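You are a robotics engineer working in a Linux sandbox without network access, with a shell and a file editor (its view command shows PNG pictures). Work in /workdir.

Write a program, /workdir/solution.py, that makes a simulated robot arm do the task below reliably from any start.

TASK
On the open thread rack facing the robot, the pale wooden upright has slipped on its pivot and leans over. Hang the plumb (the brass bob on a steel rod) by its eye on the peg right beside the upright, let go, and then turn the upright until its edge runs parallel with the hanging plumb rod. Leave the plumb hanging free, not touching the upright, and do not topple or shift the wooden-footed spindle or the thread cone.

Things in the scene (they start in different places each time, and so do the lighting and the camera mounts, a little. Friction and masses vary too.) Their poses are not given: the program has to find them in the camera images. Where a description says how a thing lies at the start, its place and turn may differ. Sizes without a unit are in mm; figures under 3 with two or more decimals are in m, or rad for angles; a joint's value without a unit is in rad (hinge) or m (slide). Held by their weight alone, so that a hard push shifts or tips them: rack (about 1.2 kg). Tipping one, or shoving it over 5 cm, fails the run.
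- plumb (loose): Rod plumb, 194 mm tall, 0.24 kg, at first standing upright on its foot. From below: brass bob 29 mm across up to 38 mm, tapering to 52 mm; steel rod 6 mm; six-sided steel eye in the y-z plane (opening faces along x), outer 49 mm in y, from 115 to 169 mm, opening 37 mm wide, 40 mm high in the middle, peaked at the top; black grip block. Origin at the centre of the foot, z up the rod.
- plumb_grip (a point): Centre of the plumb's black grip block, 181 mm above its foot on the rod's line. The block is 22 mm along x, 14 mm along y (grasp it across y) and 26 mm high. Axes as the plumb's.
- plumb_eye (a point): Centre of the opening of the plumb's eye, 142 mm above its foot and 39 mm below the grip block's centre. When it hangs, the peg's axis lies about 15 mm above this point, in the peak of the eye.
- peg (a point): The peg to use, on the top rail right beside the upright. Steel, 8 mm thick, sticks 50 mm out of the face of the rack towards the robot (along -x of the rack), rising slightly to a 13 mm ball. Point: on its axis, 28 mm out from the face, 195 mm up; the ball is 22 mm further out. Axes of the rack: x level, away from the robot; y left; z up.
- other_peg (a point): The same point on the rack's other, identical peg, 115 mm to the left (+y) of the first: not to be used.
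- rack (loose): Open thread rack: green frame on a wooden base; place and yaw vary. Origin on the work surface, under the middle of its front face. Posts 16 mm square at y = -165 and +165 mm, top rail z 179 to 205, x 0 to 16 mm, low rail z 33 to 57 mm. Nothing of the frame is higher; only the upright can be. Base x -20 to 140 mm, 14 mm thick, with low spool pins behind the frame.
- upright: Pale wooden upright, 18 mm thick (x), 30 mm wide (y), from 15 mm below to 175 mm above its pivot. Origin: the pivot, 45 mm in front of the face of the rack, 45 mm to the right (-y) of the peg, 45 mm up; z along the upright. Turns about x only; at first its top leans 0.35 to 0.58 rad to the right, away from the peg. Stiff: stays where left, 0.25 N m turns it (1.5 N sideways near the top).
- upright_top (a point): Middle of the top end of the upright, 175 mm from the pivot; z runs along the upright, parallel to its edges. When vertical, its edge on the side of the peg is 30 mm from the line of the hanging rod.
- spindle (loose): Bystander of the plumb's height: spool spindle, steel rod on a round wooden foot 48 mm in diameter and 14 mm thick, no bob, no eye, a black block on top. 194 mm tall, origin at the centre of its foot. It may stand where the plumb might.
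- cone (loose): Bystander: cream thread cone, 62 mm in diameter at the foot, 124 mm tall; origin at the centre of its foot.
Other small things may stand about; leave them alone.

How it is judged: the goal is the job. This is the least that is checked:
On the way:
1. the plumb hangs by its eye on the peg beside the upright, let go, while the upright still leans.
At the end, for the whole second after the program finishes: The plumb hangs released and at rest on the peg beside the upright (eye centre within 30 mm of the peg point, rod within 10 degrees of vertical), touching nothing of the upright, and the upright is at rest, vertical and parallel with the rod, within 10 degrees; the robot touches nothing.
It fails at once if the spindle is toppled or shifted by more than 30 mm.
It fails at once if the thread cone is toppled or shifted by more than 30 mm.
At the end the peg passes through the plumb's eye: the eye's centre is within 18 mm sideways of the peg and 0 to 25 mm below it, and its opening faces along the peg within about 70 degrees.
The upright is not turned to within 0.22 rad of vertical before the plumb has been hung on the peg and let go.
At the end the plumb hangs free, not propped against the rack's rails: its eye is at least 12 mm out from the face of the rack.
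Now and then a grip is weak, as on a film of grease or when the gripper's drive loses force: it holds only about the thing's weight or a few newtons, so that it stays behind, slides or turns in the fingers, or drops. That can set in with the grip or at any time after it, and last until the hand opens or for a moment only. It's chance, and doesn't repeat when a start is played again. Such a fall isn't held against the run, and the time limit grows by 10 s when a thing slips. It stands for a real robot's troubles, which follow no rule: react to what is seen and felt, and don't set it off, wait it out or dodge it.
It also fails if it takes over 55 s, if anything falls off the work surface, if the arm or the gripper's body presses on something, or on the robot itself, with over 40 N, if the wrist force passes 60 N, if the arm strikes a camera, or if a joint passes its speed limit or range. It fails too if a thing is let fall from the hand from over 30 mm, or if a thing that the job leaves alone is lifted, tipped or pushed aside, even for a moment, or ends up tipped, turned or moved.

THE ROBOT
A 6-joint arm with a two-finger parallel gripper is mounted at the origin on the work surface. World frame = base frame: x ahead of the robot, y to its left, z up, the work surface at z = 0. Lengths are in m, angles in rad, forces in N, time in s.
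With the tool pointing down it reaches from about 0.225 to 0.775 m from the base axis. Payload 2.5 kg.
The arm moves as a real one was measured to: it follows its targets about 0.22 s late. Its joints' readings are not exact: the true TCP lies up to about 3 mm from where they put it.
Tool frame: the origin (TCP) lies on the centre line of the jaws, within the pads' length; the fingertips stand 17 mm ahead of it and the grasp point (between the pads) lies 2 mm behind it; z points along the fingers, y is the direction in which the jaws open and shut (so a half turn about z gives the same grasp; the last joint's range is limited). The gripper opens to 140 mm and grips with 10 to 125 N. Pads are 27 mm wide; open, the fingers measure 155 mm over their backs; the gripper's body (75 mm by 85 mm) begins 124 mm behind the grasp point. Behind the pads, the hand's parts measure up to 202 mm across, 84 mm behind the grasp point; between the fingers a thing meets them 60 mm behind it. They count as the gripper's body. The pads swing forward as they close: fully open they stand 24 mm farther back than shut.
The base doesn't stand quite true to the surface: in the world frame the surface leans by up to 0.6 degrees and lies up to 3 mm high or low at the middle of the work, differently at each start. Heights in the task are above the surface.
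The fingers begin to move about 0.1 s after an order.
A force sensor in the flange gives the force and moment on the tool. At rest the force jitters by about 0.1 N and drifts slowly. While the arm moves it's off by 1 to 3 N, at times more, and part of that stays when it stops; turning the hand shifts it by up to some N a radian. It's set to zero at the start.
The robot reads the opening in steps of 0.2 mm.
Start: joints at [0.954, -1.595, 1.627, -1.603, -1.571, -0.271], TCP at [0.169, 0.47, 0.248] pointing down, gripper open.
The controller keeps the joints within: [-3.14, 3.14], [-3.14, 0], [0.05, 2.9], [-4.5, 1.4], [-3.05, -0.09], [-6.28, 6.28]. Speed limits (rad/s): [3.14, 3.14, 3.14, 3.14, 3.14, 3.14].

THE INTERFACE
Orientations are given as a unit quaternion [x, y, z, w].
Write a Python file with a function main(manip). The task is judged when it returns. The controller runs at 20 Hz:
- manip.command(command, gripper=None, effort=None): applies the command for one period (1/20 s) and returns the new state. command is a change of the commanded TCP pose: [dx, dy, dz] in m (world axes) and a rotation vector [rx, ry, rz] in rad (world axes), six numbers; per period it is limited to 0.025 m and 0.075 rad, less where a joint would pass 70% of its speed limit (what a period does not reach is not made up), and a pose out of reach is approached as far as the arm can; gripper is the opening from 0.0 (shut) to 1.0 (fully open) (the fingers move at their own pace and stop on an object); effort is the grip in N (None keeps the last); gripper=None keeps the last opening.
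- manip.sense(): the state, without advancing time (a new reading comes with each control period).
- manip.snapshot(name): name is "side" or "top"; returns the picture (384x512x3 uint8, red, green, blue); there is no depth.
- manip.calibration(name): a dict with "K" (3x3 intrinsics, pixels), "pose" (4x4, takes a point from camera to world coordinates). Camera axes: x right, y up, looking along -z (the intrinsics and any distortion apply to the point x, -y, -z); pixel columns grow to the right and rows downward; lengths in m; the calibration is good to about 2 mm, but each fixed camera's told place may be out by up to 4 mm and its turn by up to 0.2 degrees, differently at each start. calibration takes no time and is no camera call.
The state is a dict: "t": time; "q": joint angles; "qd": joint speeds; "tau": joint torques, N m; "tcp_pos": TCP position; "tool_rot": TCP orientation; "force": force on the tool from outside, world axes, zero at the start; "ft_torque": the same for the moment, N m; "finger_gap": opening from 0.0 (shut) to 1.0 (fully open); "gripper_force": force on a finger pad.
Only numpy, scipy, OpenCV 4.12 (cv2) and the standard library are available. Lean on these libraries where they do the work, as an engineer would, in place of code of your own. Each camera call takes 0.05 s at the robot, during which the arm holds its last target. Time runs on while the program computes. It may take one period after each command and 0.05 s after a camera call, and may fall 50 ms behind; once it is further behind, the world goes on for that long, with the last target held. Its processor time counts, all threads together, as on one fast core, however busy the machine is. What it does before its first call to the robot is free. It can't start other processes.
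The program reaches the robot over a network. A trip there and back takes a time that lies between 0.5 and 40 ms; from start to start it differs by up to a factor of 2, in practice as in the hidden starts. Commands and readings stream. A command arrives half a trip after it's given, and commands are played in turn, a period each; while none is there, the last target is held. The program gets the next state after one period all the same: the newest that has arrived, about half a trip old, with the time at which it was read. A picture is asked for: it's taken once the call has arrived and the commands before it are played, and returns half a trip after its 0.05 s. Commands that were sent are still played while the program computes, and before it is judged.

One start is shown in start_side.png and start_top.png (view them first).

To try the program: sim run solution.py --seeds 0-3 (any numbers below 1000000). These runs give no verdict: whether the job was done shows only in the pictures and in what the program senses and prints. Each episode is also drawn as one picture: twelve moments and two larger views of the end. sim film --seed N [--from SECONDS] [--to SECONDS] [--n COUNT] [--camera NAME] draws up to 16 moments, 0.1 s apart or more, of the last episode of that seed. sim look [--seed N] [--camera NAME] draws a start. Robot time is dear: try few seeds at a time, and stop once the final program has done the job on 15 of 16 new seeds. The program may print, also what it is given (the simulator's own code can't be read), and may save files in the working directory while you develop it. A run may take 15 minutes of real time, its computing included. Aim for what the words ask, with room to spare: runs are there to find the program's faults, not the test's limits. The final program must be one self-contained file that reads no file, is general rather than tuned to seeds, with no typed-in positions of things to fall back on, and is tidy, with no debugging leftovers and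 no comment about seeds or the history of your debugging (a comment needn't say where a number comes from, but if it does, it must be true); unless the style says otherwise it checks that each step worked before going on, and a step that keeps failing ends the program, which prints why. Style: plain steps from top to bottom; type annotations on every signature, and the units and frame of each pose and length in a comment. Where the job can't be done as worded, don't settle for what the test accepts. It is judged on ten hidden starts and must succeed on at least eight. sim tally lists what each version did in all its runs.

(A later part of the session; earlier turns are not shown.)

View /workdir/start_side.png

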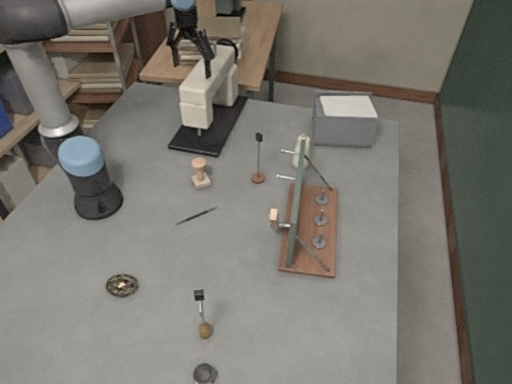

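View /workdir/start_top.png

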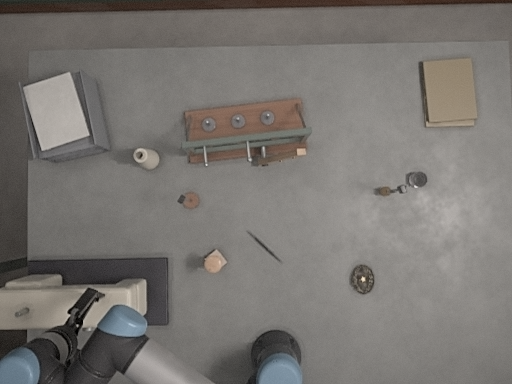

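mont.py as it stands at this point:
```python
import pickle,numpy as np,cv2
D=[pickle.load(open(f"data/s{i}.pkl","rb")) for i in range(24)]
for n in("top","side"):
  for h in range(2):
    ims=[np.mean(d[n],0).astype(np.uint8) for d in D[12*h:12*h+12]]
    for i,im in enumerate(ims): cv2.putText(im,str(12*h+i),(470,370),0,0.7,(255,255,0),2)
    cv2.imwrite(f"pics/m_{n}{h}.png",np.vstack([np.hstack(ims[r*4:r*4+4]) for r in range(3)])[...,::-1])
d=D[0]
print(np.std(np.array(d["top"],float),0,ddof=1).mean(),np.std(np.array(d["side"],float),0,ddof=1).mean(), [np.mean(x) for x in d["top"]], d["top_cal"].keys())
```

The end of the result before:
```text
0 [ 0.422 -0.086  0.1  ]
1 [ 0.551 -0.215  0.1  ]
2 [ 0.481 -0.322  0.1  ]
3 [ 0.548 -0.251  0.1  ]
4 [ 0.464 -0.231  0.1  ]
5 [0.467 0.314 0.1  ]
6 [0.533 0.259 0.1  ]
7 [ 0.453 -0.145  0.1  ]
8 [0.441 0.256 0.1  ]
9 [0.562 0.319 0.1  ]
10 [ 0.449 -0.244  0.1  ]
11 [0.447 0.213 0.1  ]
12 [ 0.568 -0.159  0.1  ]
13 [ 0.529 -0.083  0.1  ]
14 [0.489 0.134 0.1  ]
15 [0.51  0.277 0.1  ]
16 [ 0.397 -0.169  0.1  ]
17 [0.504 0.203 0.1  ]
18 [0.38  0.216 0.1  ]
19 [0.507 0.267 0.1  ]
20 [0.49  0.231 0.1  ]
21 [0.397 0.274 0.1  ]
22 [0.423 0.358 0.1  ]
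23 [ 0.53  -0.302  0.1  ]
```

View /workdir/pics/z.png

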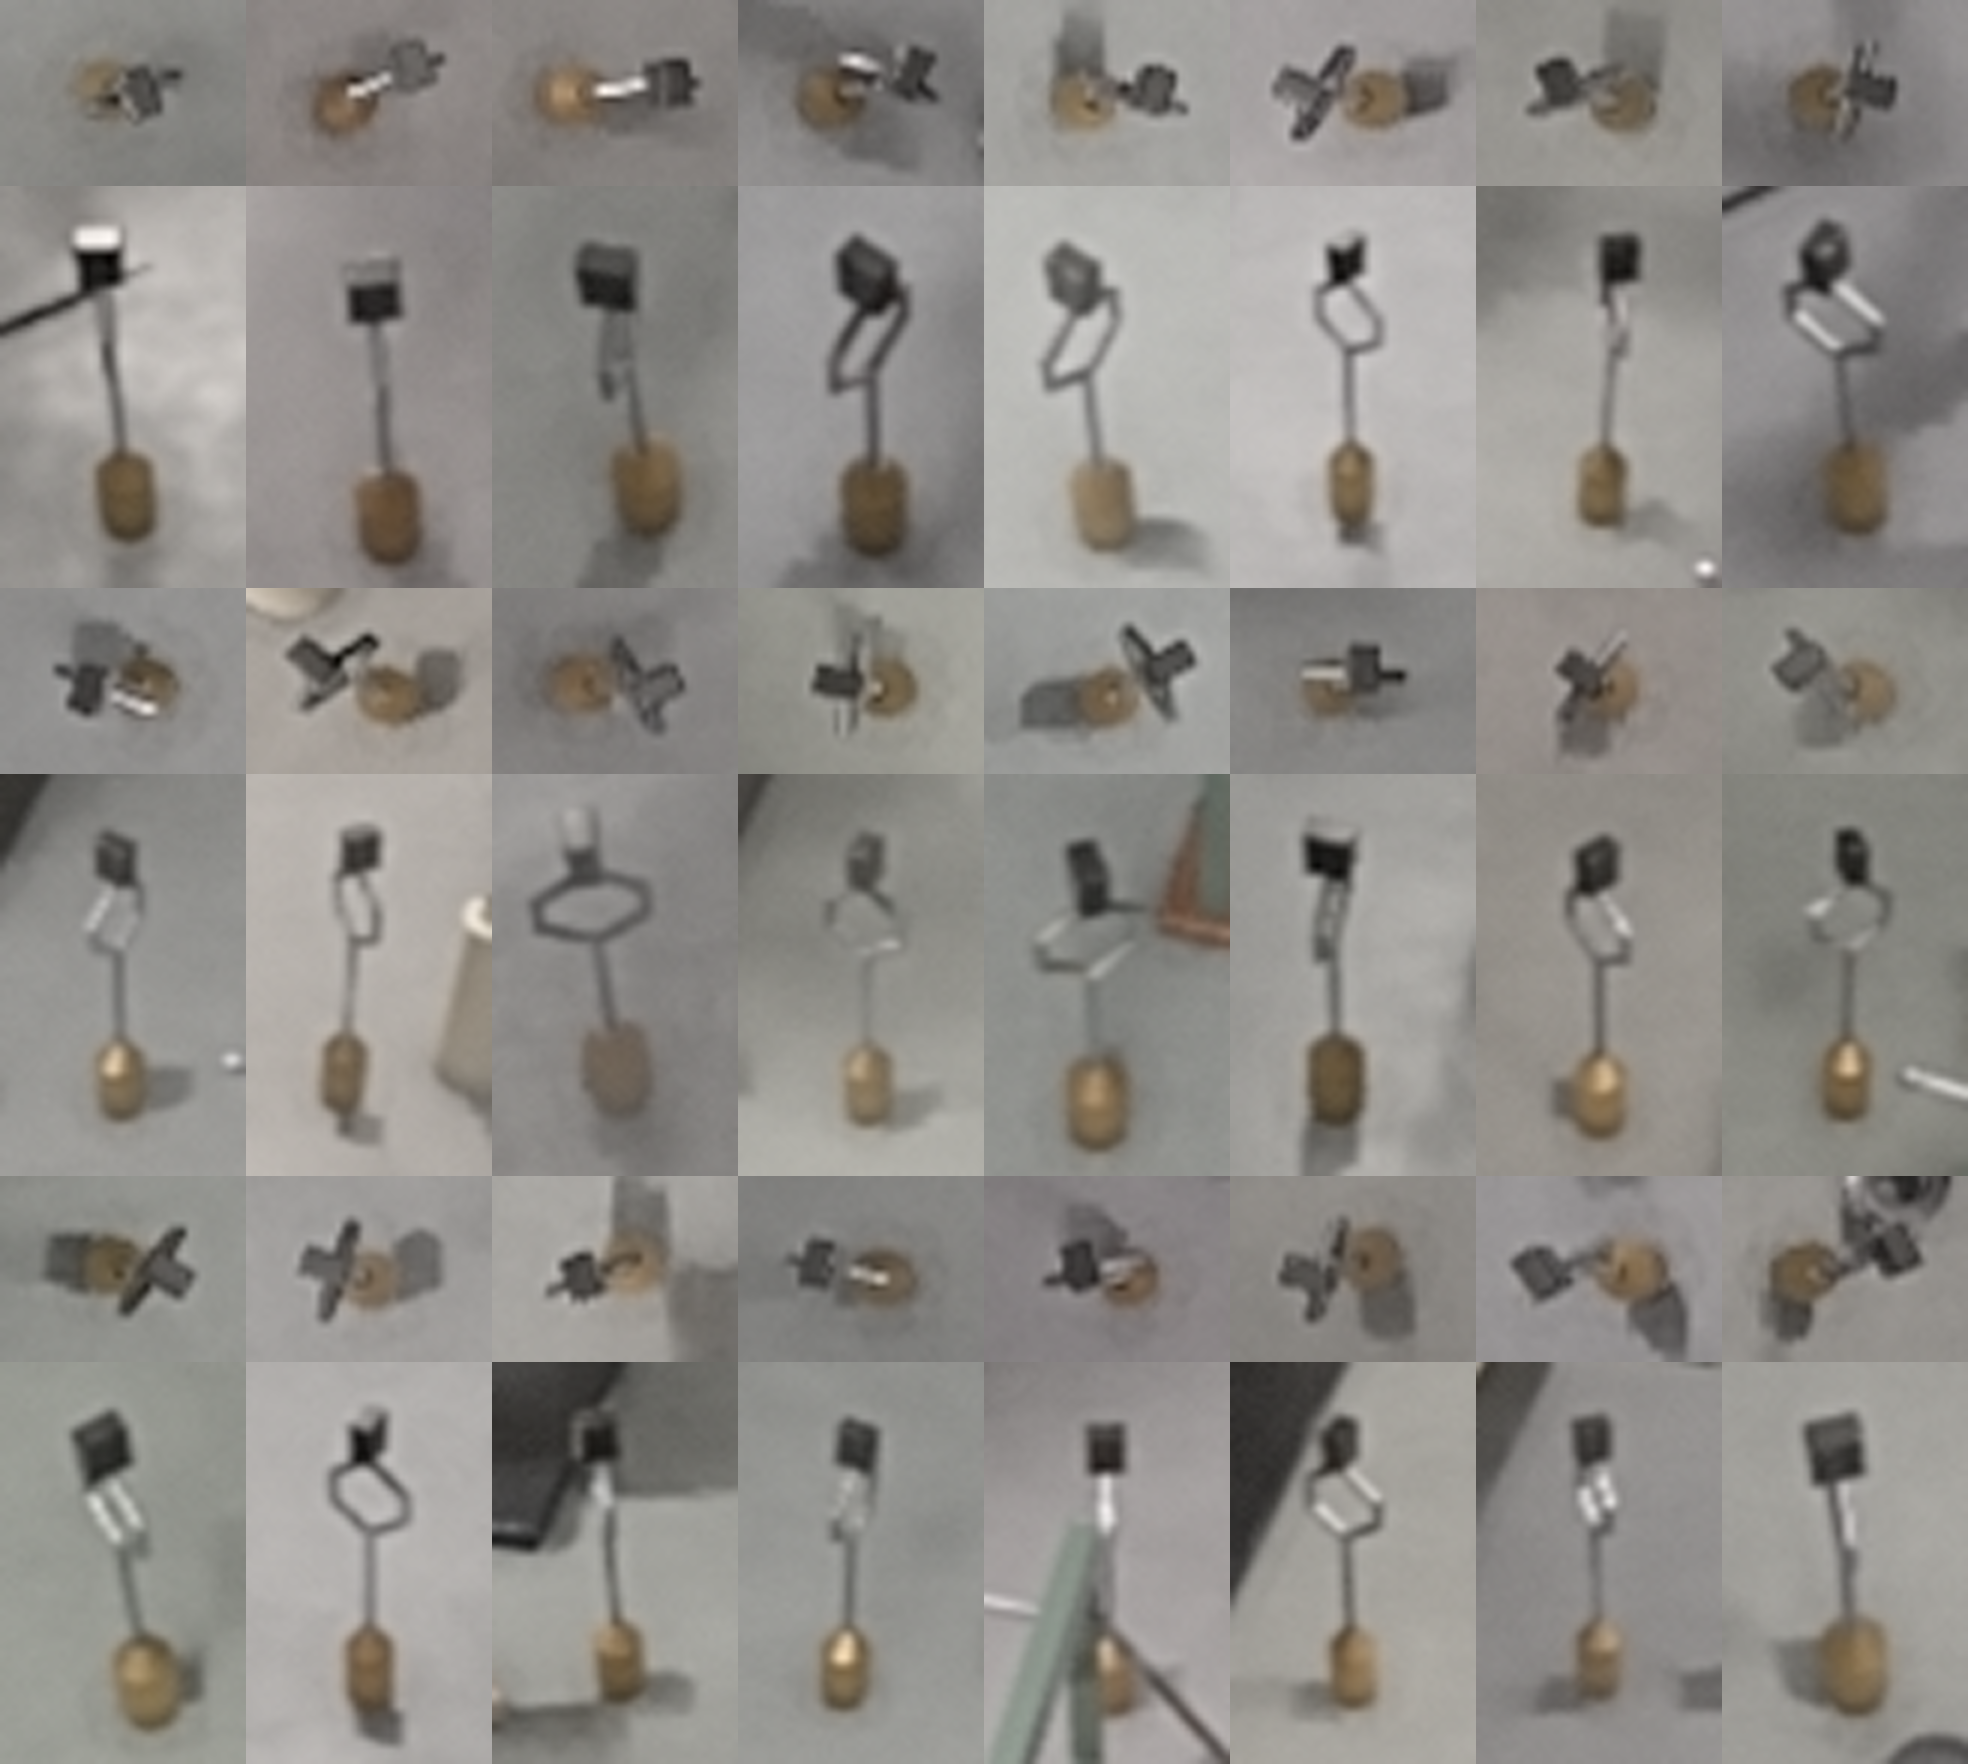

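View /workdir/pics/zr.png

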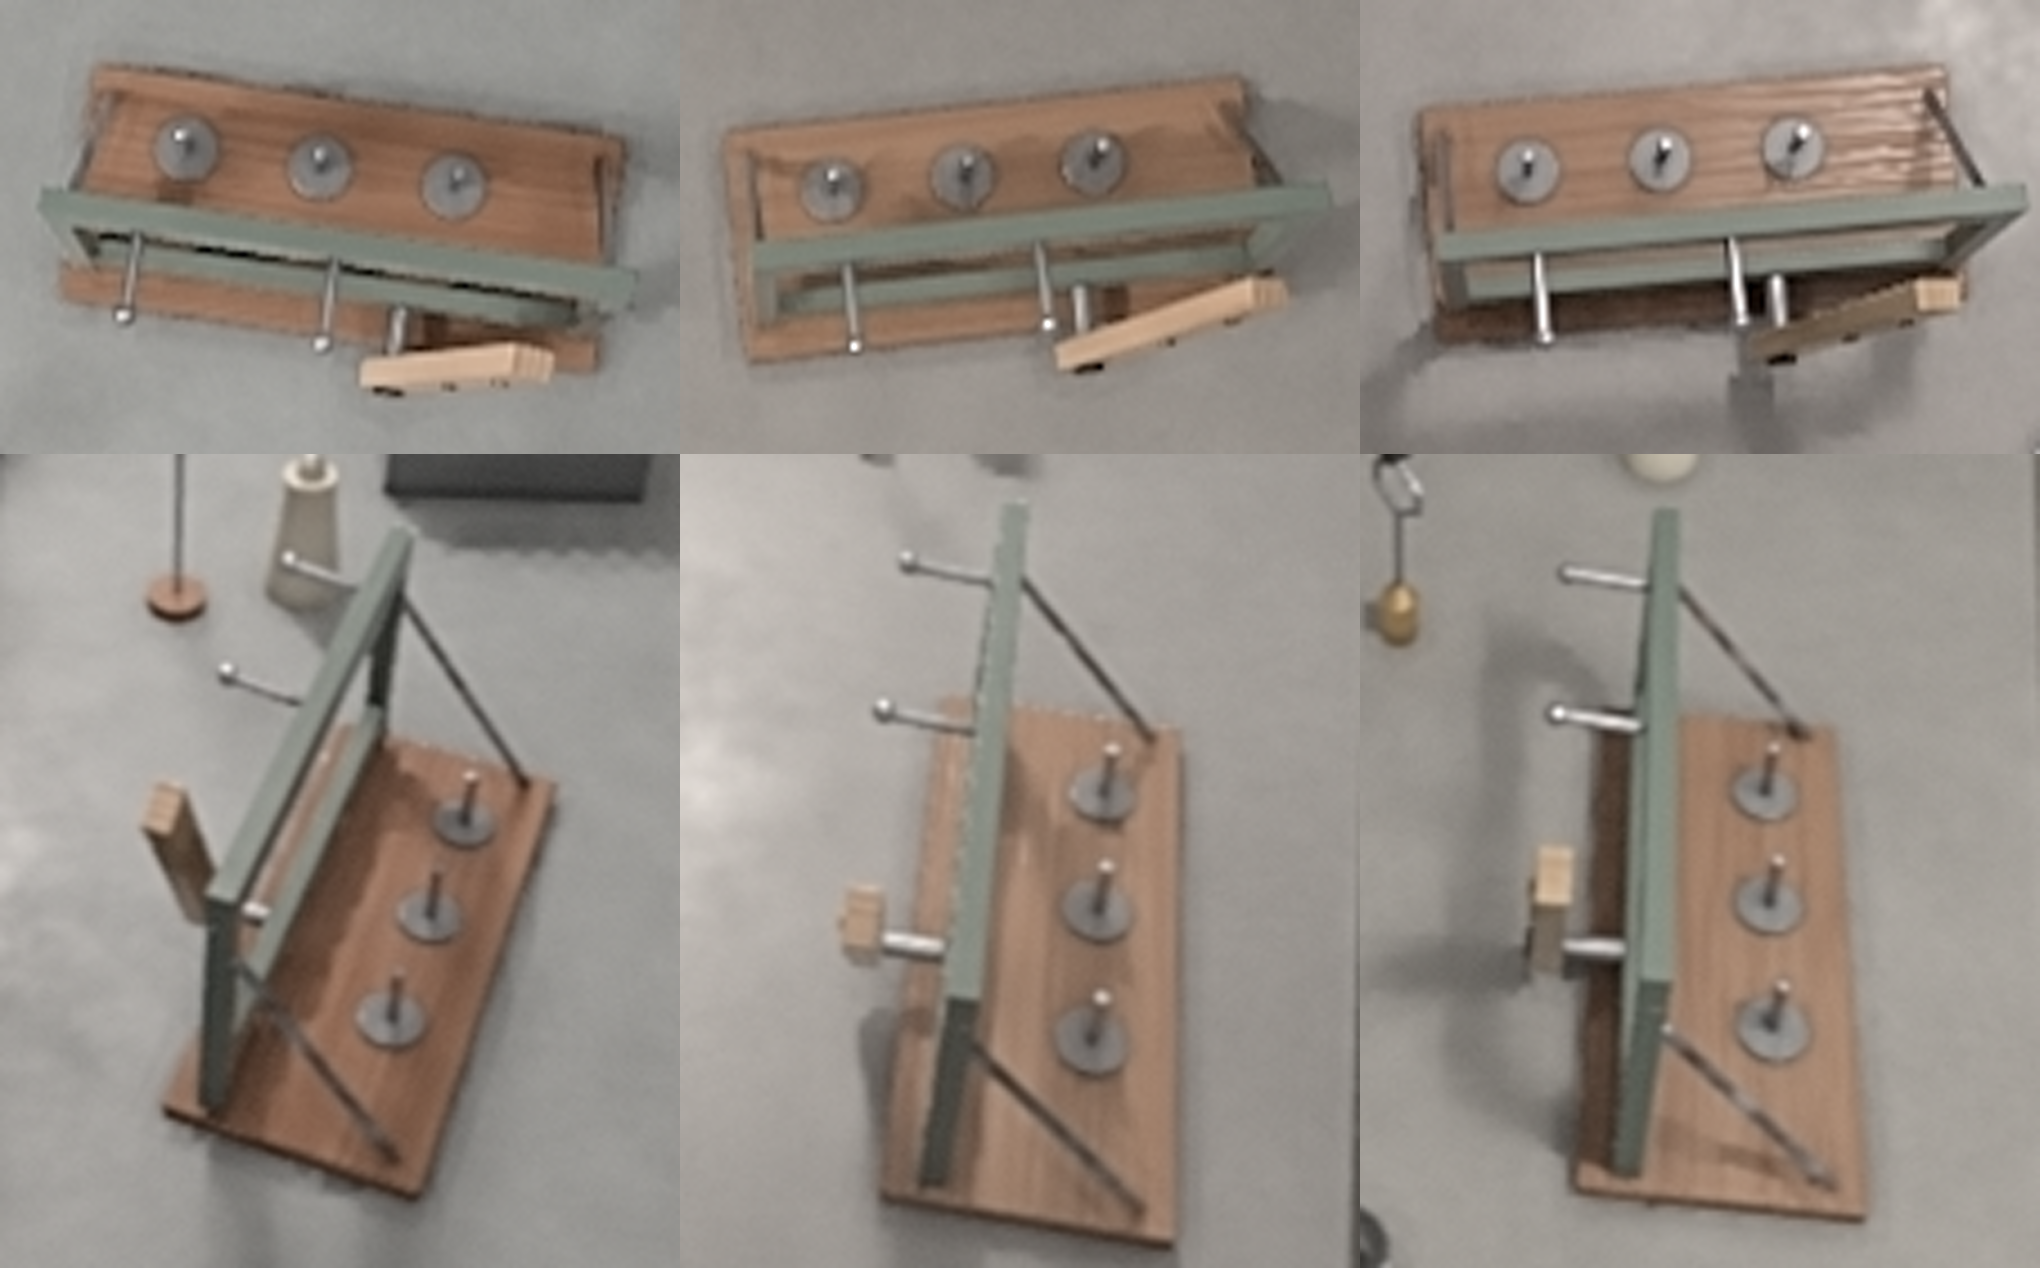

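```bash
cd /workdir; cat > meas.py <<'E'
import pickle,numpy as np,cv2
from scipy.optimize import minimize
D=[pickle.load(open(f"data/s{i}.pkl","rb")) for i in range(24)]
def proj(c,p):
    q=(np.asarray(p)-c["pose"][:3,3])@c["pose"][:3,:3]
    return np.stack([c["K"][0,0]*q[...,0]/-q[...,2]+c["K"][0,2],c["K"][1,1]*q[...,1]/q[...,2]+c["K"][1,2]],-1)
def samp(im,uv): 
    return cv2.remap(im,uv.astype(np.float32),None,cv2.INTER_LINEAR,borderMode=cv2.BORDER_REPLICATE)
def W(p,l):
    c,s=np.cos(p[2]),np.sin(p[2]); return l@np.array([[c,s,0],[-s,c,0],[0,0,1]])+[p[0],p[1],0]
acc={}
for i,d in enumerate(D):
    im=np.mean(d["top"],0).astype(np.float32);c=d["top_cal"]
    w=(im[...,0]-im[...,1])/(im.sum(-1)+30); w-=np.median(w)
    xs=np.arange(0.3,0.9,0.004);ys=np.arange(-0.5,0.5,0.004)
    G=np.stack(np.broadcast_arrays(xs[:,None],ys[None],0.014),-1)
    o=np.clip(samp(w,proj(c,G))/0.06,0,1)-0.4
    best=(-1e9,)
    for a in np.arange(-0.5,0.5,0.02):
        g=np.arange(-55,56)*0.004;X,Y=np.meshgrid(g,g,indexing="ij")
        u=X*np.cos(a)+Y*np.sin(a);v=-X*np.sin(a)+Y*np.cos(a)
        k=((u>-0.02)&(u<0.14)&(abs(v)<0.18)).astype(np.float32)
        r=cv2.filter2D(o,-1,k,borderType=cv2.BORDER_CONSTANT);j=np.unravel_index(r.argmax(),r.shape)
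        if r[j]>best[0]:best=(r[j],xs[j[0]],ys[j[1]],a)
    p=np.array(best[1:])
    E=[((.14,-.17,.014),(.14,.17,.014)),((.03,.18,.014),(.135,.18,.014)),((.03,-.18,.014),(.135,-.18,.014)),((0.016,-.16,.205),(0.016,.16,.205)),((0,-.16,.205),(0,.16,.205))]
    L=np.array([np.linspace(a,b,40) for a,b in E])
    def f(p):
        uv=proj(c,W(p,L));t=uv[:,-1]-uv[:,0];t/=np.linalg.norm(t,axis=1,keepdims=True);n=t[:,None,::-1]*[1,-1]
        return -np.linalg.norm(samp(im,uv+n)-samp(im,uv-n),axis=-1).mean()-3*np.abs(samp(w,uv+n)-samp(w,uv-n)).mean()*255
    p=minimize(f,p,method="Nelder-Mead",options=dict(initial_simplex=p+np.vstack([np.zeros(3),np.diag([.004,.004,.02])]),xatol=1e-5)).x
    print(i,np.round(best[1:],3),p.round(4))
    for z in (0.014,0.197):
        G=np.stack(np.broadcast_arrays(np.arange(.16,-.09,-.0005)[:,None],np.arange(.22,-.22,-.0005)[None],z),-1)
        acc.setdefault(z,[]).append(samp(im,proj(c,W(p,G))))
out=[]
for z in acc:
    m=np.mean(acc[z],0).astype(np.uint8).copy()
    for y in range(-200,201,20):
        cv2.line(m,(440-2*y,0),(440-2*y,12),(255,255,0));cv2.putText(m,str(y),(428-2*y,25),0,0.35,(255,255,0))
    for x in range(-80,160,20):
        cv2.line(m,(0,320-2*x),(12,320-2*x),(255,255,0));cv2.putText(m,str(x),(14,324-2*x),0,0.35,(255,255,0))
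    out.append(m)
cv2.imwrite("pics/avg.png",cv2.resize(np.vstack(out),None,fx=1.5,fy=1.5)[...,::-1])
A=np.array(acc[0.197]).mean(-1)[:,360:400].mean(1)
ys=np.arange(.22,-.22,-.0005)
for a in A:
    r=np.abs(a-cv2.GaussianBlur(a[None],(0,0),8)[0]);r=cv2.GaussianBlur(r[None],(0,0),5)[0]
    print([round(ys[(ys>lo)&(ys<hi)][r[(ys>lo)&(ys<hi)].argmax()]*1000,1) for lo,hi in((-.035,.02),(.07,.13))],end=" ")
E
python3 meas.py | sed 's/np.float64//g'
```

View /workdir/pics/avg.png

```text
0 [ 0.64   0.016 -0.16 ] [ 0.636   0.0187 -0.1508]
1 [0.648 0.076 0.14 ] [0.6437 0.0786 0.1352]
2 [ 0.508  0.072 -0.12 ] [ 0.5066  0.0723 -0.121 ]
3 [ 0.672 -0.096  0.02 ] [ 0.6725 -0.096   0.022 ]
4 [ 0.712 -0.032 -0.14 ] [ 0.7154 -0.0335 -0.1352]
5 [ 0.692  0.12  -0.06 ] [ 0.6862  0.1179 -0.0715]
6 [ 0.676 -0.1   -0.04 ] [ 0.6781 -0.1005 -0.0326]
7 [ 0.592  0.04  -0.1  ] [ 0.5946  0.0371 -0.082 ]
8 [ 0.6  -0.02  0.08] [ 0.6002 -0.017   0.0844]
9 [ 0.704 -0.116  0.08 ] [ 0.7072 -0.1149  0.082 ]
10 [ 0.628 -0.068 -0.12 ] [ 0.6275 -0.0633 -0.1104]
11 [ 0.652 -0.088 -0.14 ] [ 0.6505 -0.088  -0.1127]
12 [ 0.612  0.116 -0.1  ] [ 0.6128  0.1235 -0.1029]
13 [ 0.632  0.152 -0.08 ] [ 0.6319  0.1542 -0.0747]
14 [ 0.684 -0.088  0.1  ] [ 0.6858 -0.0893  0.1149]
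15 [ 0.612 -0.024 -0.14 ] [ 0.6139 -0.0227 -0.1371]
16 [ 0.484  0.044 -0.04 ] [ 0.482   0.0527 -0.0562]
17 [ 0.712 -0.012 -0.04 ] [ 0.7124 -0.015  -0.0413]
18 [ 0.608  0.036 -0.12 ] [ 0.6036  0.0366 -0.1282]
19 [ 0.696  0.016 -0.14 ] [ 0.6952  0.0201 -0.1319]
20 [ 0.492 -0.036  0.   ] [ 0.4892 -0.0346  0.0082]
21 [ 0.624  0.    -0.14 ] [ 0.6283 -0.0025 -0.1261]
22 [ 0.648 -0.016  0.04 ] [ 0.6513 -0.0133  0.0446]
23 [ 0.656  0.096 -0.12 ] [ 0.6572  0.0946 -0.1214]
[(-4.5), (110.5)] [(-1.5), (113.5)] [(-0.0), (115.0)] [(-2.5), (113.0)] [(2.5), (116.5)] [(1.0), (116.5)] [(-1.0), (114.5)] [(-0.0), (115.0)] [(-5.5), (111.0)] [(-1.5), (113.0)] [(-34.5), (111.0)] [(0.5), (115.5)] [(-9.5), (105.0)] [(-2.5), (113.5)] [(-3.0), (112.0)] [(-6.0), (109.0)] [(-7.0), (108.5)] [(1.5), (114.0)] [(-0.5), (114.5)] [(-7.5), (107.5)] [(-1.5), (116.5)] [(2.5), (118.0)] [(-1.5), (113.0)] [(2.0), (117.5)]
```

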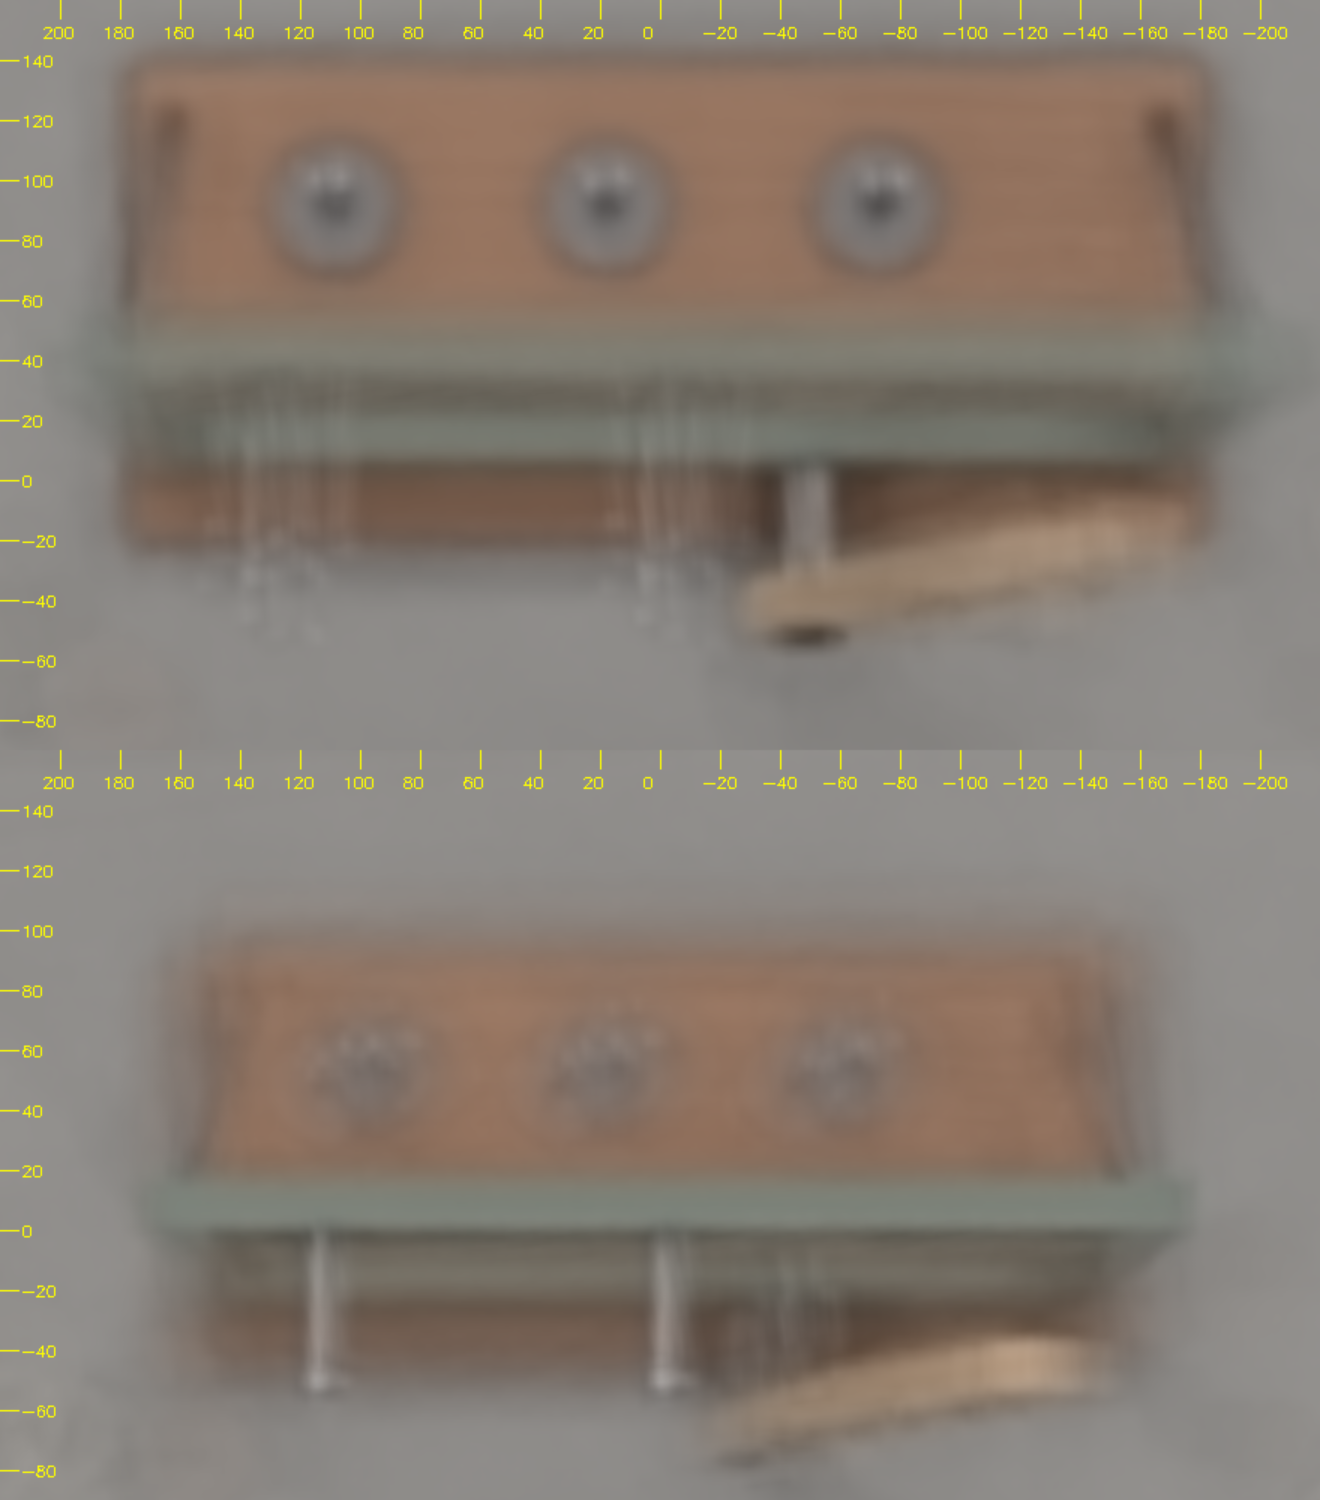

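```bash
cd /workdir; cat > per.py <<'E'
from __future__ import annotations
import cv2, numpy as np
from scipy.optimize import minimize
from scipy.spatial.transform import Rotation
cv2.setNumThreads(1)
Array=np.ndarray
def pose(xyz=(0,0,0), rotvec=(0,0,0)):
    m=np.eye(4); m[:3,:3]=cv2.Rodrigues(np.array(rotvec,float))[0]; m[:3,3]=xyz; return m
def apply(m,p): return np.asarray(p)@m[:3,:3].T+m[:3,3]
def flat(x,y,yaw): return pose((x,y,0),(0,0,yaw))
class View:
    def __init__(s,rgb,cal):
        s.K=np.array(cal["K"]); s.pose=np.array(cal["pose"]); s.origin=s.pose[:3,3]
        s.P=s.K@np.diag([1,-1,-1])@np.linalg.inv(s.pose)[:3]
        rgb=rgb.astype(np.float32)
        rgb*=128/np.median(rgb[130:330:2,130:390:2].reshape(-1,3),axis=0)
        r,g,b=cv2.split(rgb); y=(r+g+b)/3
        s.rgb=rgb
        s.image=cv2.merge([y,2*(r-g),2*(g-b)])
        s.warm=(r-b)/(y+20)
    def project(s,p):
        h=np.asarray(p)@s.P[:,:3].T+s.P[:,3]; return h[...,:2]/h[...,2:]
    def ray(s,uv):
        uv=np.asarray(uv,float)
        d=np.concatenate([uv,np.ones_like(uv[...,:1])],-1)@np.linalg.inv(s.P[:,:3]).T
        return d/np.linalg.norm(d,axis=-1,keepdims=True)
    def on_plane(s,uv,z):
        d=s.ray(uv); return s.origin+d*(z-s.origin[2])/d[...,2:]
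def sample(im,uv):
    uv=uv.astype(np.float32)
    out=cv2.remap(im,uv if uv.ndim==3 else uv[None],None,cv2.INTER_LINEAR,borderMode=cv2.BORDER_REPLICATE)
    return out if uv.ndim==3 else out[0]
def line(a,b,step=0.005):
    n=max(2,int(np.linalg.norm(np.subtract(b,a))/step)); p=np.linspace(a,b,n+2)
    return np.stack([p[1:-1],p[2:]],1)
def ring(c,r,n=28):
    a=np.linspace(0,2*np.pi,n,endpoint=False)[:,None]+[0,0.01]
    return np.stack([c[0]+r*np.cos(a),c[1]+r*np.sin(a),c[2]+0*a],-1)
def rack_edges(hw=0.177,dx=0.092,dy=0.02,dz=0.017,dr=0.023,rl=0.173,bx=0.14):
    E=[line((bx,-hw,.014),(bx,hw,.014),.01),line((-.02,0,.014),(-.02,hw,.014),.01)]
    for s in(-1,1):
        E+=[line((-.02,s*hw,.014),(bx,s*hw,.014)),line((0,s*rl,.205),(.016,s*rl,.205),.001)]
    for x in(0,.016): E.append(line((x,-rl,.205),(x,rl,.205)))
    for k in(-1,0,1): E.append(ring((dx,dy+.09*k,dz),dr))
    return np.concatenate(E)
def edge_strength(v,edges):
    uv=v.project(edges); t=uv[:,1]-uv[:,0]; n=t[:,::-1]*[1,-1]/(np.linalg.norm(t,axis=1,keepdims=True)+1e-9)*0.8
    d=sample(v.image,uv[:,0]+n)-sample(v.image,uv[:,0]-n)
    return float(np.sqrt(np.linalg.norm(d,axis=-1)+4).mean())
def climb(f,x0,steps):
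    x0=np.array(x0,float);steps=np.array(steps)
    r=minimize(lambda u:-f(x0+u*steps),np.zeros(len(x0)),method="Nelder-Mead",options=dict(initial_simplex=np.vstack([np.zeros(len(x0)),np.eye(len(x0))]),xatol=0.03,fatol=1e9))
    return x0+r.x*steps,-r.fun
def coarse_rack(top):
    xs=np.arange(0.25,0.95,0.005);ys=np.arange(-0.55,0.55,0.005)
    G=np.stack(np.broadcast_arrays(xs[:,None],ys[None],0.014),-1)
    red=top.image[...,1]/(top.image[...,0]+20)
    o=np.clip(sample(red,top.project(G))/0.3,0,1)-0.3
    g=np.arange(-48,49)*0.005;X,Y=np.meshgrid(g,g,indexing="ij");best=(-1e9,)
    for a in np.arange(-0.6,0.6,0.03):
        u=X*np.cos(a)+Y*np.sin(a);v=-X*np.sin(a)+Y*np.cos(a)
        k=((u>-0.02)&(u<0.14)&(abs(v)<0.178)).astype(np.float32)
        r=cv2.filter2D(o,-1,k/k.sum(),borderType=cv2.BORDER_CONSTANT);j=np.unravel_index(r.argmax(),r.shape)
        if r[j]>best[0]:best=(r[j],xs[j[0]],ys[j[1]],a)
    return np.array(best[1:]),best[0]
def fit_rack(v,p0,E,yaws=(-.02,0,.02)):
    f=lambda p:edge_strength(v,apply(flat(*p),E))
    g=np.arange(-.012,.0121,.003)
    p=max((p0+[a,b,c] for a in g for b in g for c in yaws),key=f)
    return climb(f,p,[.002,.002,.01])
E
cat > t1.py <<'E'
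from per import *
import pickle,time
D=[pickle.load(open(f"data/s{i}.pkl","rb")) for i in range(24)]
V=[[View(np.mean(d[n][:2],0),d[n+"_cal"]) for n in("top","side")] for d in D]
E=rack_edges();R=[]
for i,(t,s) in enumerate(V):
    t0=time.process_time()
    p,q=coarse_rack(t);a,fa=fit_rack(t,p,E);b,fb=fit_rack(s,a,E,(0,))
    print(i,round(q,2),a.round(4),((a-p)*1000).round(1),((b-a)*1000).round(1),round(fa,2),round(fb,2),round(time.process_time()-t0,2));R.append((a,b))
g,f=climb(lambda g:(lambda E:sum(edge_strength(v,apply(flat(*p),E)) for vs,ps in zip(V,R) for v,p in zip(vs,ps)))(rack_edges(*g)),[.177,.092,.02,.017,.023,.173,.14],[.001]*7);print(g.round(4))
pickle.dump(R,open("R.pkl","wb"))
E
python3 t1.py
```

```text
0 0.36 [ 0.6351  0.0128 -0.1515] [-4.9 -2.2 -1.5] [-2.1 -0.9  8.7] 5.21 5.26 0.94
1 0.31 [0.6442 0.0773 0.1288] [-0.8 -2.7  8.8] [  9.3 -11.9   2.3] 5.19 5.26 0.9
2 0.46 [ 0.5067  0.07   -0.1204] [-3.3  0.  -0.4] [2.6 0.5 1.9] 5.41 5.69 0.91
3 0.34 [ 0.6711 -0.1004  0.0295] [ 1.1 -0.4 -0.5] [ 0.3 -0.6 -6.2] 4.94 5.18 0.9
4 0.35 [ 0.7103 -0.0319 -0.1257] [ 0.3  3.1 -5.7] [-0.2 -6.3 -3.3] 4.94 4.67 0.91
5 0.31 [ 0.6902  0.1182 -0.0627] [ 0.2 -1.8 -2.7] [-1.  -0.3 -3.6] 4.83 5.16 0.9
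6 0.33 [ 0.6711 -0.1018 -0.0381] [-3.9 -1.8 -8.1] [ 6.5  1.9 -8.2] 5.07 4.86 0.91
7 0.32 [ 0.5943  0.036  -0.0854] [-0.7 -4.   4.6] [-3.1  2.   9.5] 5.26 4.82 0.9
8 0.39 [ 0.6006 -0.0213  0.0898] [ 0.6 -1.3 -0.2] [  1.6  -3.2 -13.4] 4.86 4.64 0.88
9 0.31 [ 0.7071 -0.1183  0.0857] [ 2.1 -3.3 -4.3] [-6.8 -1.9 -5.1] 4.76 4.64 0.9
10 0.37 [ 0.6272 -0.0677 -0.1092] [-2.8 -2.7 10.8] [-2.6  2.   5.7] 5.18 4.87 0.96
11 0.36 [ 0.6484 -0.0881 -0.1392] [-6.6  1.9 10.8] [ 8.8 -2.9  0.1] 4.95 4.85 0.95
12 0.38 [ 0.6117  0.1172 -0.0976] [-3.3  2.2 -7.6] [-3.1 -3.   0.8] 5.18 4.82 0.93
13 0.39 [ 0.6309  0.1509 -0.0682] [ 0.9  0.9 21.8] [-7.8 -4.  -5.6] 4.82 5.86 0.95
14 0.25 [ 0.6855 -0.0912  0.1109] [ 0.5 -1.2 -9.1] [ 0.5 -9.3  8.9] 5.42 5.02 0.96
15 0.34 [ 0.613 -0.026 -0.136] [ 3. -1. 14.] [-0.5 -8.   0.4] 4.92 5.0 0.95
16 0.49 [ 0.4813  0.046  -0.0418] [ 1.3  1.  18.2] [ 4.6 -2.6 -4.2] 5.25 5.14 1.01
17 0.28 [ 0.7072 -0.0143 -0.0349] [-2.8 -4.3 25.1] [ 9.2 -6.4 -6.2] 4.37 4.97 0.84
18 0.37 [ 0.6032  0.0344 -0.1281] [-6.8 -0.6 -8.1] [-0.4  3.4  6.1] 5.15 5.32 0.76
19 0.41 [ 0.6946  0.0146 -0.1297] [-0.4 -0.4 -9.7] [-4.1 -7.4 -5.5] 5.2 4.85 0.98
20 0.45 [ 0.4887 -0.0348  0.007 ] [-1.3  0.2  7. ] [ 2.6 -4.3 -3.3] 4.96 5.01 0.97
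21 0.34 [ 0.6282 -0.0008 -0.1225] [ 3.2  4.2 -2.5] [-6.9 -9.3 -1.5] 5.04 4.97 0.97
22 0.36 [ 0.651  -0.0153  0.0428] [ 1.  -0.3 12.8] [-1.4 -1.8  3.2] 5.37 5.02 0.72
23 0.35 [ 0.6572  0.099  -0.1155] [2.2 4.  4.5] [-2.3 -5.7 -1.1] 5.2 4.78 0.65
[0.1785 0.09   0.0199 0.0211 0.0196 0.1727 0.1395]
```

```bash
cd /workdir; cat > t1.py <<'E'
from per import *
import pickle,time
D=[pickle.load(open(f"data/s{i}.pkl","rb")) for i in range(24)]
V=[[View(np.mean(d[n][:2],0),d[n+"_cal"]) for n in("top","side")] for d in D]
R=pickle.load(open("R.pkl","rb"))
g=[0.1785,0.09,0.0199,0.018,0.021,0.1727,0.14]
for it in range(3):
    E=rack_edges(*g)
    R=[[climb(lambda p:edge_strength(v,apply(flat(*p),E)),p,[.002,.002,.01])[0] for v,p in zip(vs,ps)] for vs,ps in zip(V,R)]
    g,f=climb(lambda g:(lambda E:sum(edge_strength(v,apply(flat(*p),E)) for vs,ps in zip(V,R) for v,p in zip(vs,ps)))(rack_edges(*g)),g,[.001]*7);print(g.round(4),f)
d=np.array([b-a for a,b in R])*1000;print(d.round(1),d.mean(0),d.std(0))
T=[]
for i in (1,13,17,21):
    col=[]
    for v,p in zip(V[i],R[i]):
        c=v.project(apply(flat(*p),[0.04,0,0.09])).round().astype(int);o=c-[75,80 if v is V[i][1] else 50]
        im=cv2.resize(v.rgb[o[1]:2*c[1]-o[1],o[0]:o[0]+150].clip(0,255).astype(np.uint8),None,fx=3.4,fy=3.4,interpolation=cv2.INTER_CUBIC)
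        pts=np.vstack([E[:,0],[[-.028,0,.195],[-.05,0,.197],[-.05,.115,.197]]])
        for u in (v.project(apply(flat(*p),pts))-o+.5)*3.4-.5: im[int(round(u[1])),int(round(u[0]))]=(255,255,0)
        col.append(im)
    T.append(np.vstack(col))
cv2.imwrite("pics/o.png",np.hstack(T)[...,::-1])
pickle.dump(R,open("R.pkl","wb"))
E
python3 t1.py
```

View /workdir/pics/o.png

```text
[0.1792 0.0902 0.0202 0.0199 0.0197 0.1727 0.1395] 247.0142126083374
[0.1795 0.0903 0.0202 0.0199 0.0196 0.1727 0.1393] 247.61343669891357
[0.1795 0.0903 0.0202 0.0199 0.0196 0.1727 0.1393] 247.67724466323853
[[ -2.7  -3.   10.9]
 [  8.7 -11.8  -0.5]
 [  2.7   0.8   1.5]
 [  0.4  -0.8  -4.6]
 [  0.5  -4.9   2.5]
 [  0.6   1.6  -3.3]
 [  6.4   0.6  -3.8]
 [ -2.8   1.2  11.1]
 [  1.3  -1.3  -5.7]
 [ -5.5  -0.9 -16.1]
 [ -2.6   2.6   8.7]
 [  8.9  -2.3  -3.1]
 [ -3.1  -3.    3.3]
 [ -8.2  -4.2 -11.1]
 [  0.6  -5.5   2.8]
 [ -0.2  -7.3   3.1]
 [  4.8  -0.3   0.7]
 [  6.4  -5.3 -10.9]
 [ -0.5   3.1   3.3]
 [ -3.6  -5.7  -2.9]
 [  2.5  -0.5  -3. ]
 [ -6.1  -7.2  -2.9]
 [ -1.   -0.9   4.6]
 [ -2.3  -2.3   4.4]] [ 0.21127913 -2.38641911 -0.45995001] [4.38678105 3.49989505 6.51040476]
```

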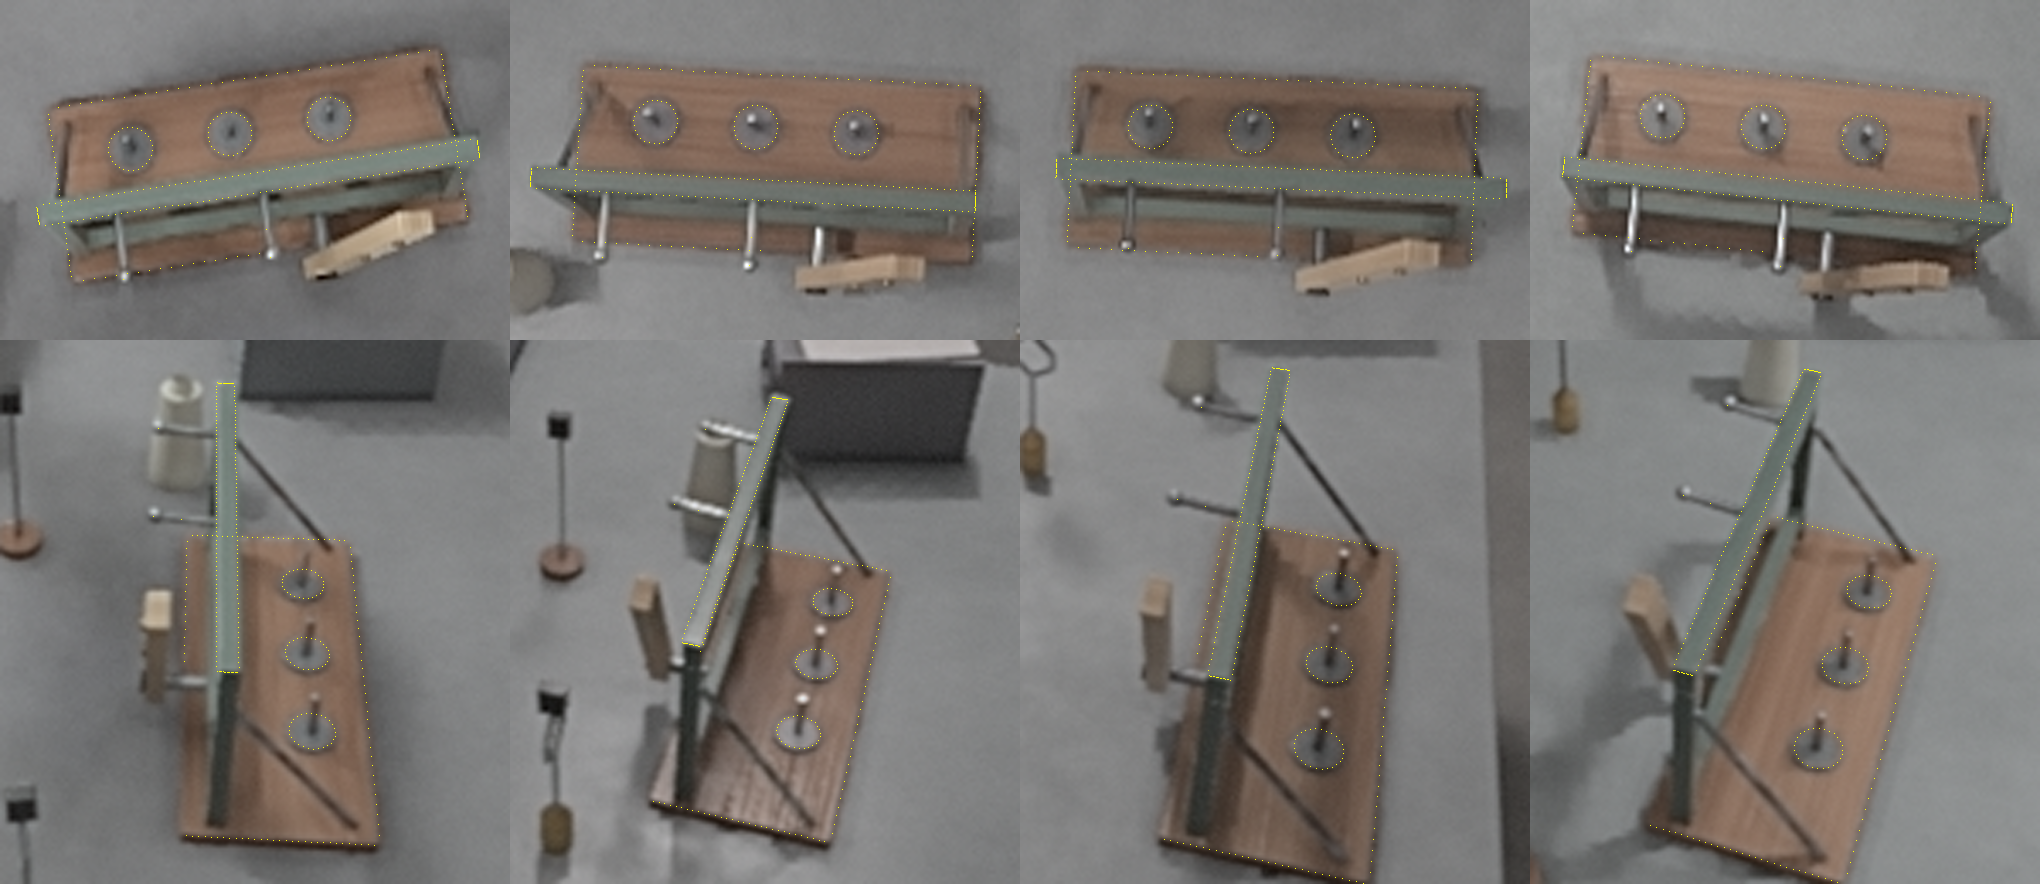

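```bash
cd /workdir; cat > t2.py <<'E'
from per import *
import pickle,time
D=[pickle.load(open(f"data/s{i}.pkl","rb")) for i in range(24)]
V=[[View(np.mean(d[n][:2],0),d[n+"_cal"]) for n in("top","side")] for d in D]
xs=np.arange(0.15,0.85,0.002);ys=np.arange(-0.55,0.55,0.002)
G=np.stack(np.broadcast_arrays(xs[:,None],ys[None],0.025),-1)
out=[]
for i,vs in enumerate(V):
    S=[]
    for v in vs:
        y,rg,gb=cv2.split(v.image)
        br=np.clip((gb-0.45*rg)/(y+20),0,None)
        o=sample(br,v.project(G))
        S.append(cv2.GaussianBlur(o,(0,0),4)-cv2.GaussianBlur(o,(0,0),12))
        if i in(1,10,20,23): out.append(np.clip(br*400,0,255).astype(np.uint8))
    s=S[0]+S[1];r=[]
    for k in range(3):
        j=np.unravel_index(s.argmax(),s.shape);r.append("(%.3f %.3f: %.2f %.2f)"%(xs[j[0]],ys[j[1]],S[0][j],S[1][j]));cv2.circle(s,(int(j[1]),int(j[0])),20,-1,-1)
    print(i,*r)
cv2.imwrite("pics/o.png",np.vstack([np.hstack(out[::2]),np.hstack(out[1::2])]))
E
python3 t2.py
```

View /workdir/pics/o.png

```text
0 (0.420 -0.084: 0.07 0.17) (0.228 -0.280: 0.10 0.08) (0.282 0.182: 0.04 0.04)
1 (0.556 -0.222: 0.07 0.14) (0.216 -0.268: 0.11 0.08) (0.612 0.030: 0.07 0.04)
2 (0.486 -0.322: 0.13 0.17) (0.236 -0.282: 0.09 0.09) (0.500 -0.098: 0.05 0.06)
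3 (0.552 -0.254: 0.13 0.18) (0.232 -0.284: 0.10 0.09) (0.628 -0.140: 0.06 0.06)
4 (0.458 -0.234: 0.12 0.12) (0.222 -0.276: 0.10 0.06) (0.284 0.178: 0.04 0.04)
5 (0.464 0.318: 0.15 0.16) (0.226 -0.276: 0.13 0.07) (0.284 0.176: 0.06 0.05)
6 (0.534 0.258: 0.09 0.16) (0.230 -0.282: 0.06 0.09) (0.288 0.186: 0.04 0.05)
7 (0.452 -0.142: 0.13 0.20) (0.230 -0.282: 0.12 0.10) (0.284 0.176: 0.07 0.06)
8 (0.440 0.252: 0.10 0.13) (0.224 -0.284: 0.11 0.07) (0.286 0.174: 0.05 0.04)
9 (0.556 0.322: 0.12 0.10) (0.230 -0.278: 0.10 0.05) (0.194 -0.260: 0.06 0.03)
10 (0.444 -0.242: 0.13 0.06) (0.226 -0.274: 0.08 0.07) (0.582 -0.104: 0.07 0.03)
11 (0.448 0.206: 0.11 0.11) (0.226 -0.284: 0.07 0.05) (0.574 0.400: 0.05 0.02)
12 (0.568 -0.172: 0.12 0.15) (0.228 -0.284: 0.06 0.10) (0.192 -0.266: 0.04 0.04)
13 (0.522 -0.082: 0.07 0.18) (0.228 -0.274: 0.08 0.07) (0.282 0.182: 0.04 0.04)
14 (0.490 0.128: 0.09 0.15) (0.228 -0.282: 0.09 0.06) (0.282 0.176: 0.05 0.04)
15 (0.512 0.276: 0.08 0.14) (0.232 -0.286: 0.04 0.08) (0.562 -0.066: 0.04 0.03)
16 (0.400 -0.174: 0.15 0.17) (0.226 -0.290: 0.08 0.07) (0.436 0.000: 0.07 0.04)
17 (0.504 0.208: 0.08 0.14) (0.222 -0.270: 0.08 0.06) (0.284 0.176: 0.04 0.04)
18 (0.380 0.216: 0.10 0.16) (0.228 -0.278: 0.07 0.06) (0.606 0.376: 0.06 0.04)
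19 (0.504 0.264: 0.08 0.16) (0.232 -0.276: 0.10 0.06) (0.286 0.182: 0.04 0.04)
20 (0.486 0.226: 0.08 0.09) (0.228 -0.286: 0.07 0.09) (0.290 0.170: 0.07 0.05)
21 (0.394 0.274: 0.09 0.14) (0.228 -0.280: 0.09 0.08) (0.192 -0.262: 0.06 0.04)
22 (0.422 0.360: 0.16 0.12) (0.226 -0.282: 0.10 0.08) (0.284 0.176: 0.06 0.05)
23 (0.532 -0.302: 0.13 0.17) (0.226 -0.284: 0.09 0.07) (0.190 -0.266: 0.06 0.04)
```

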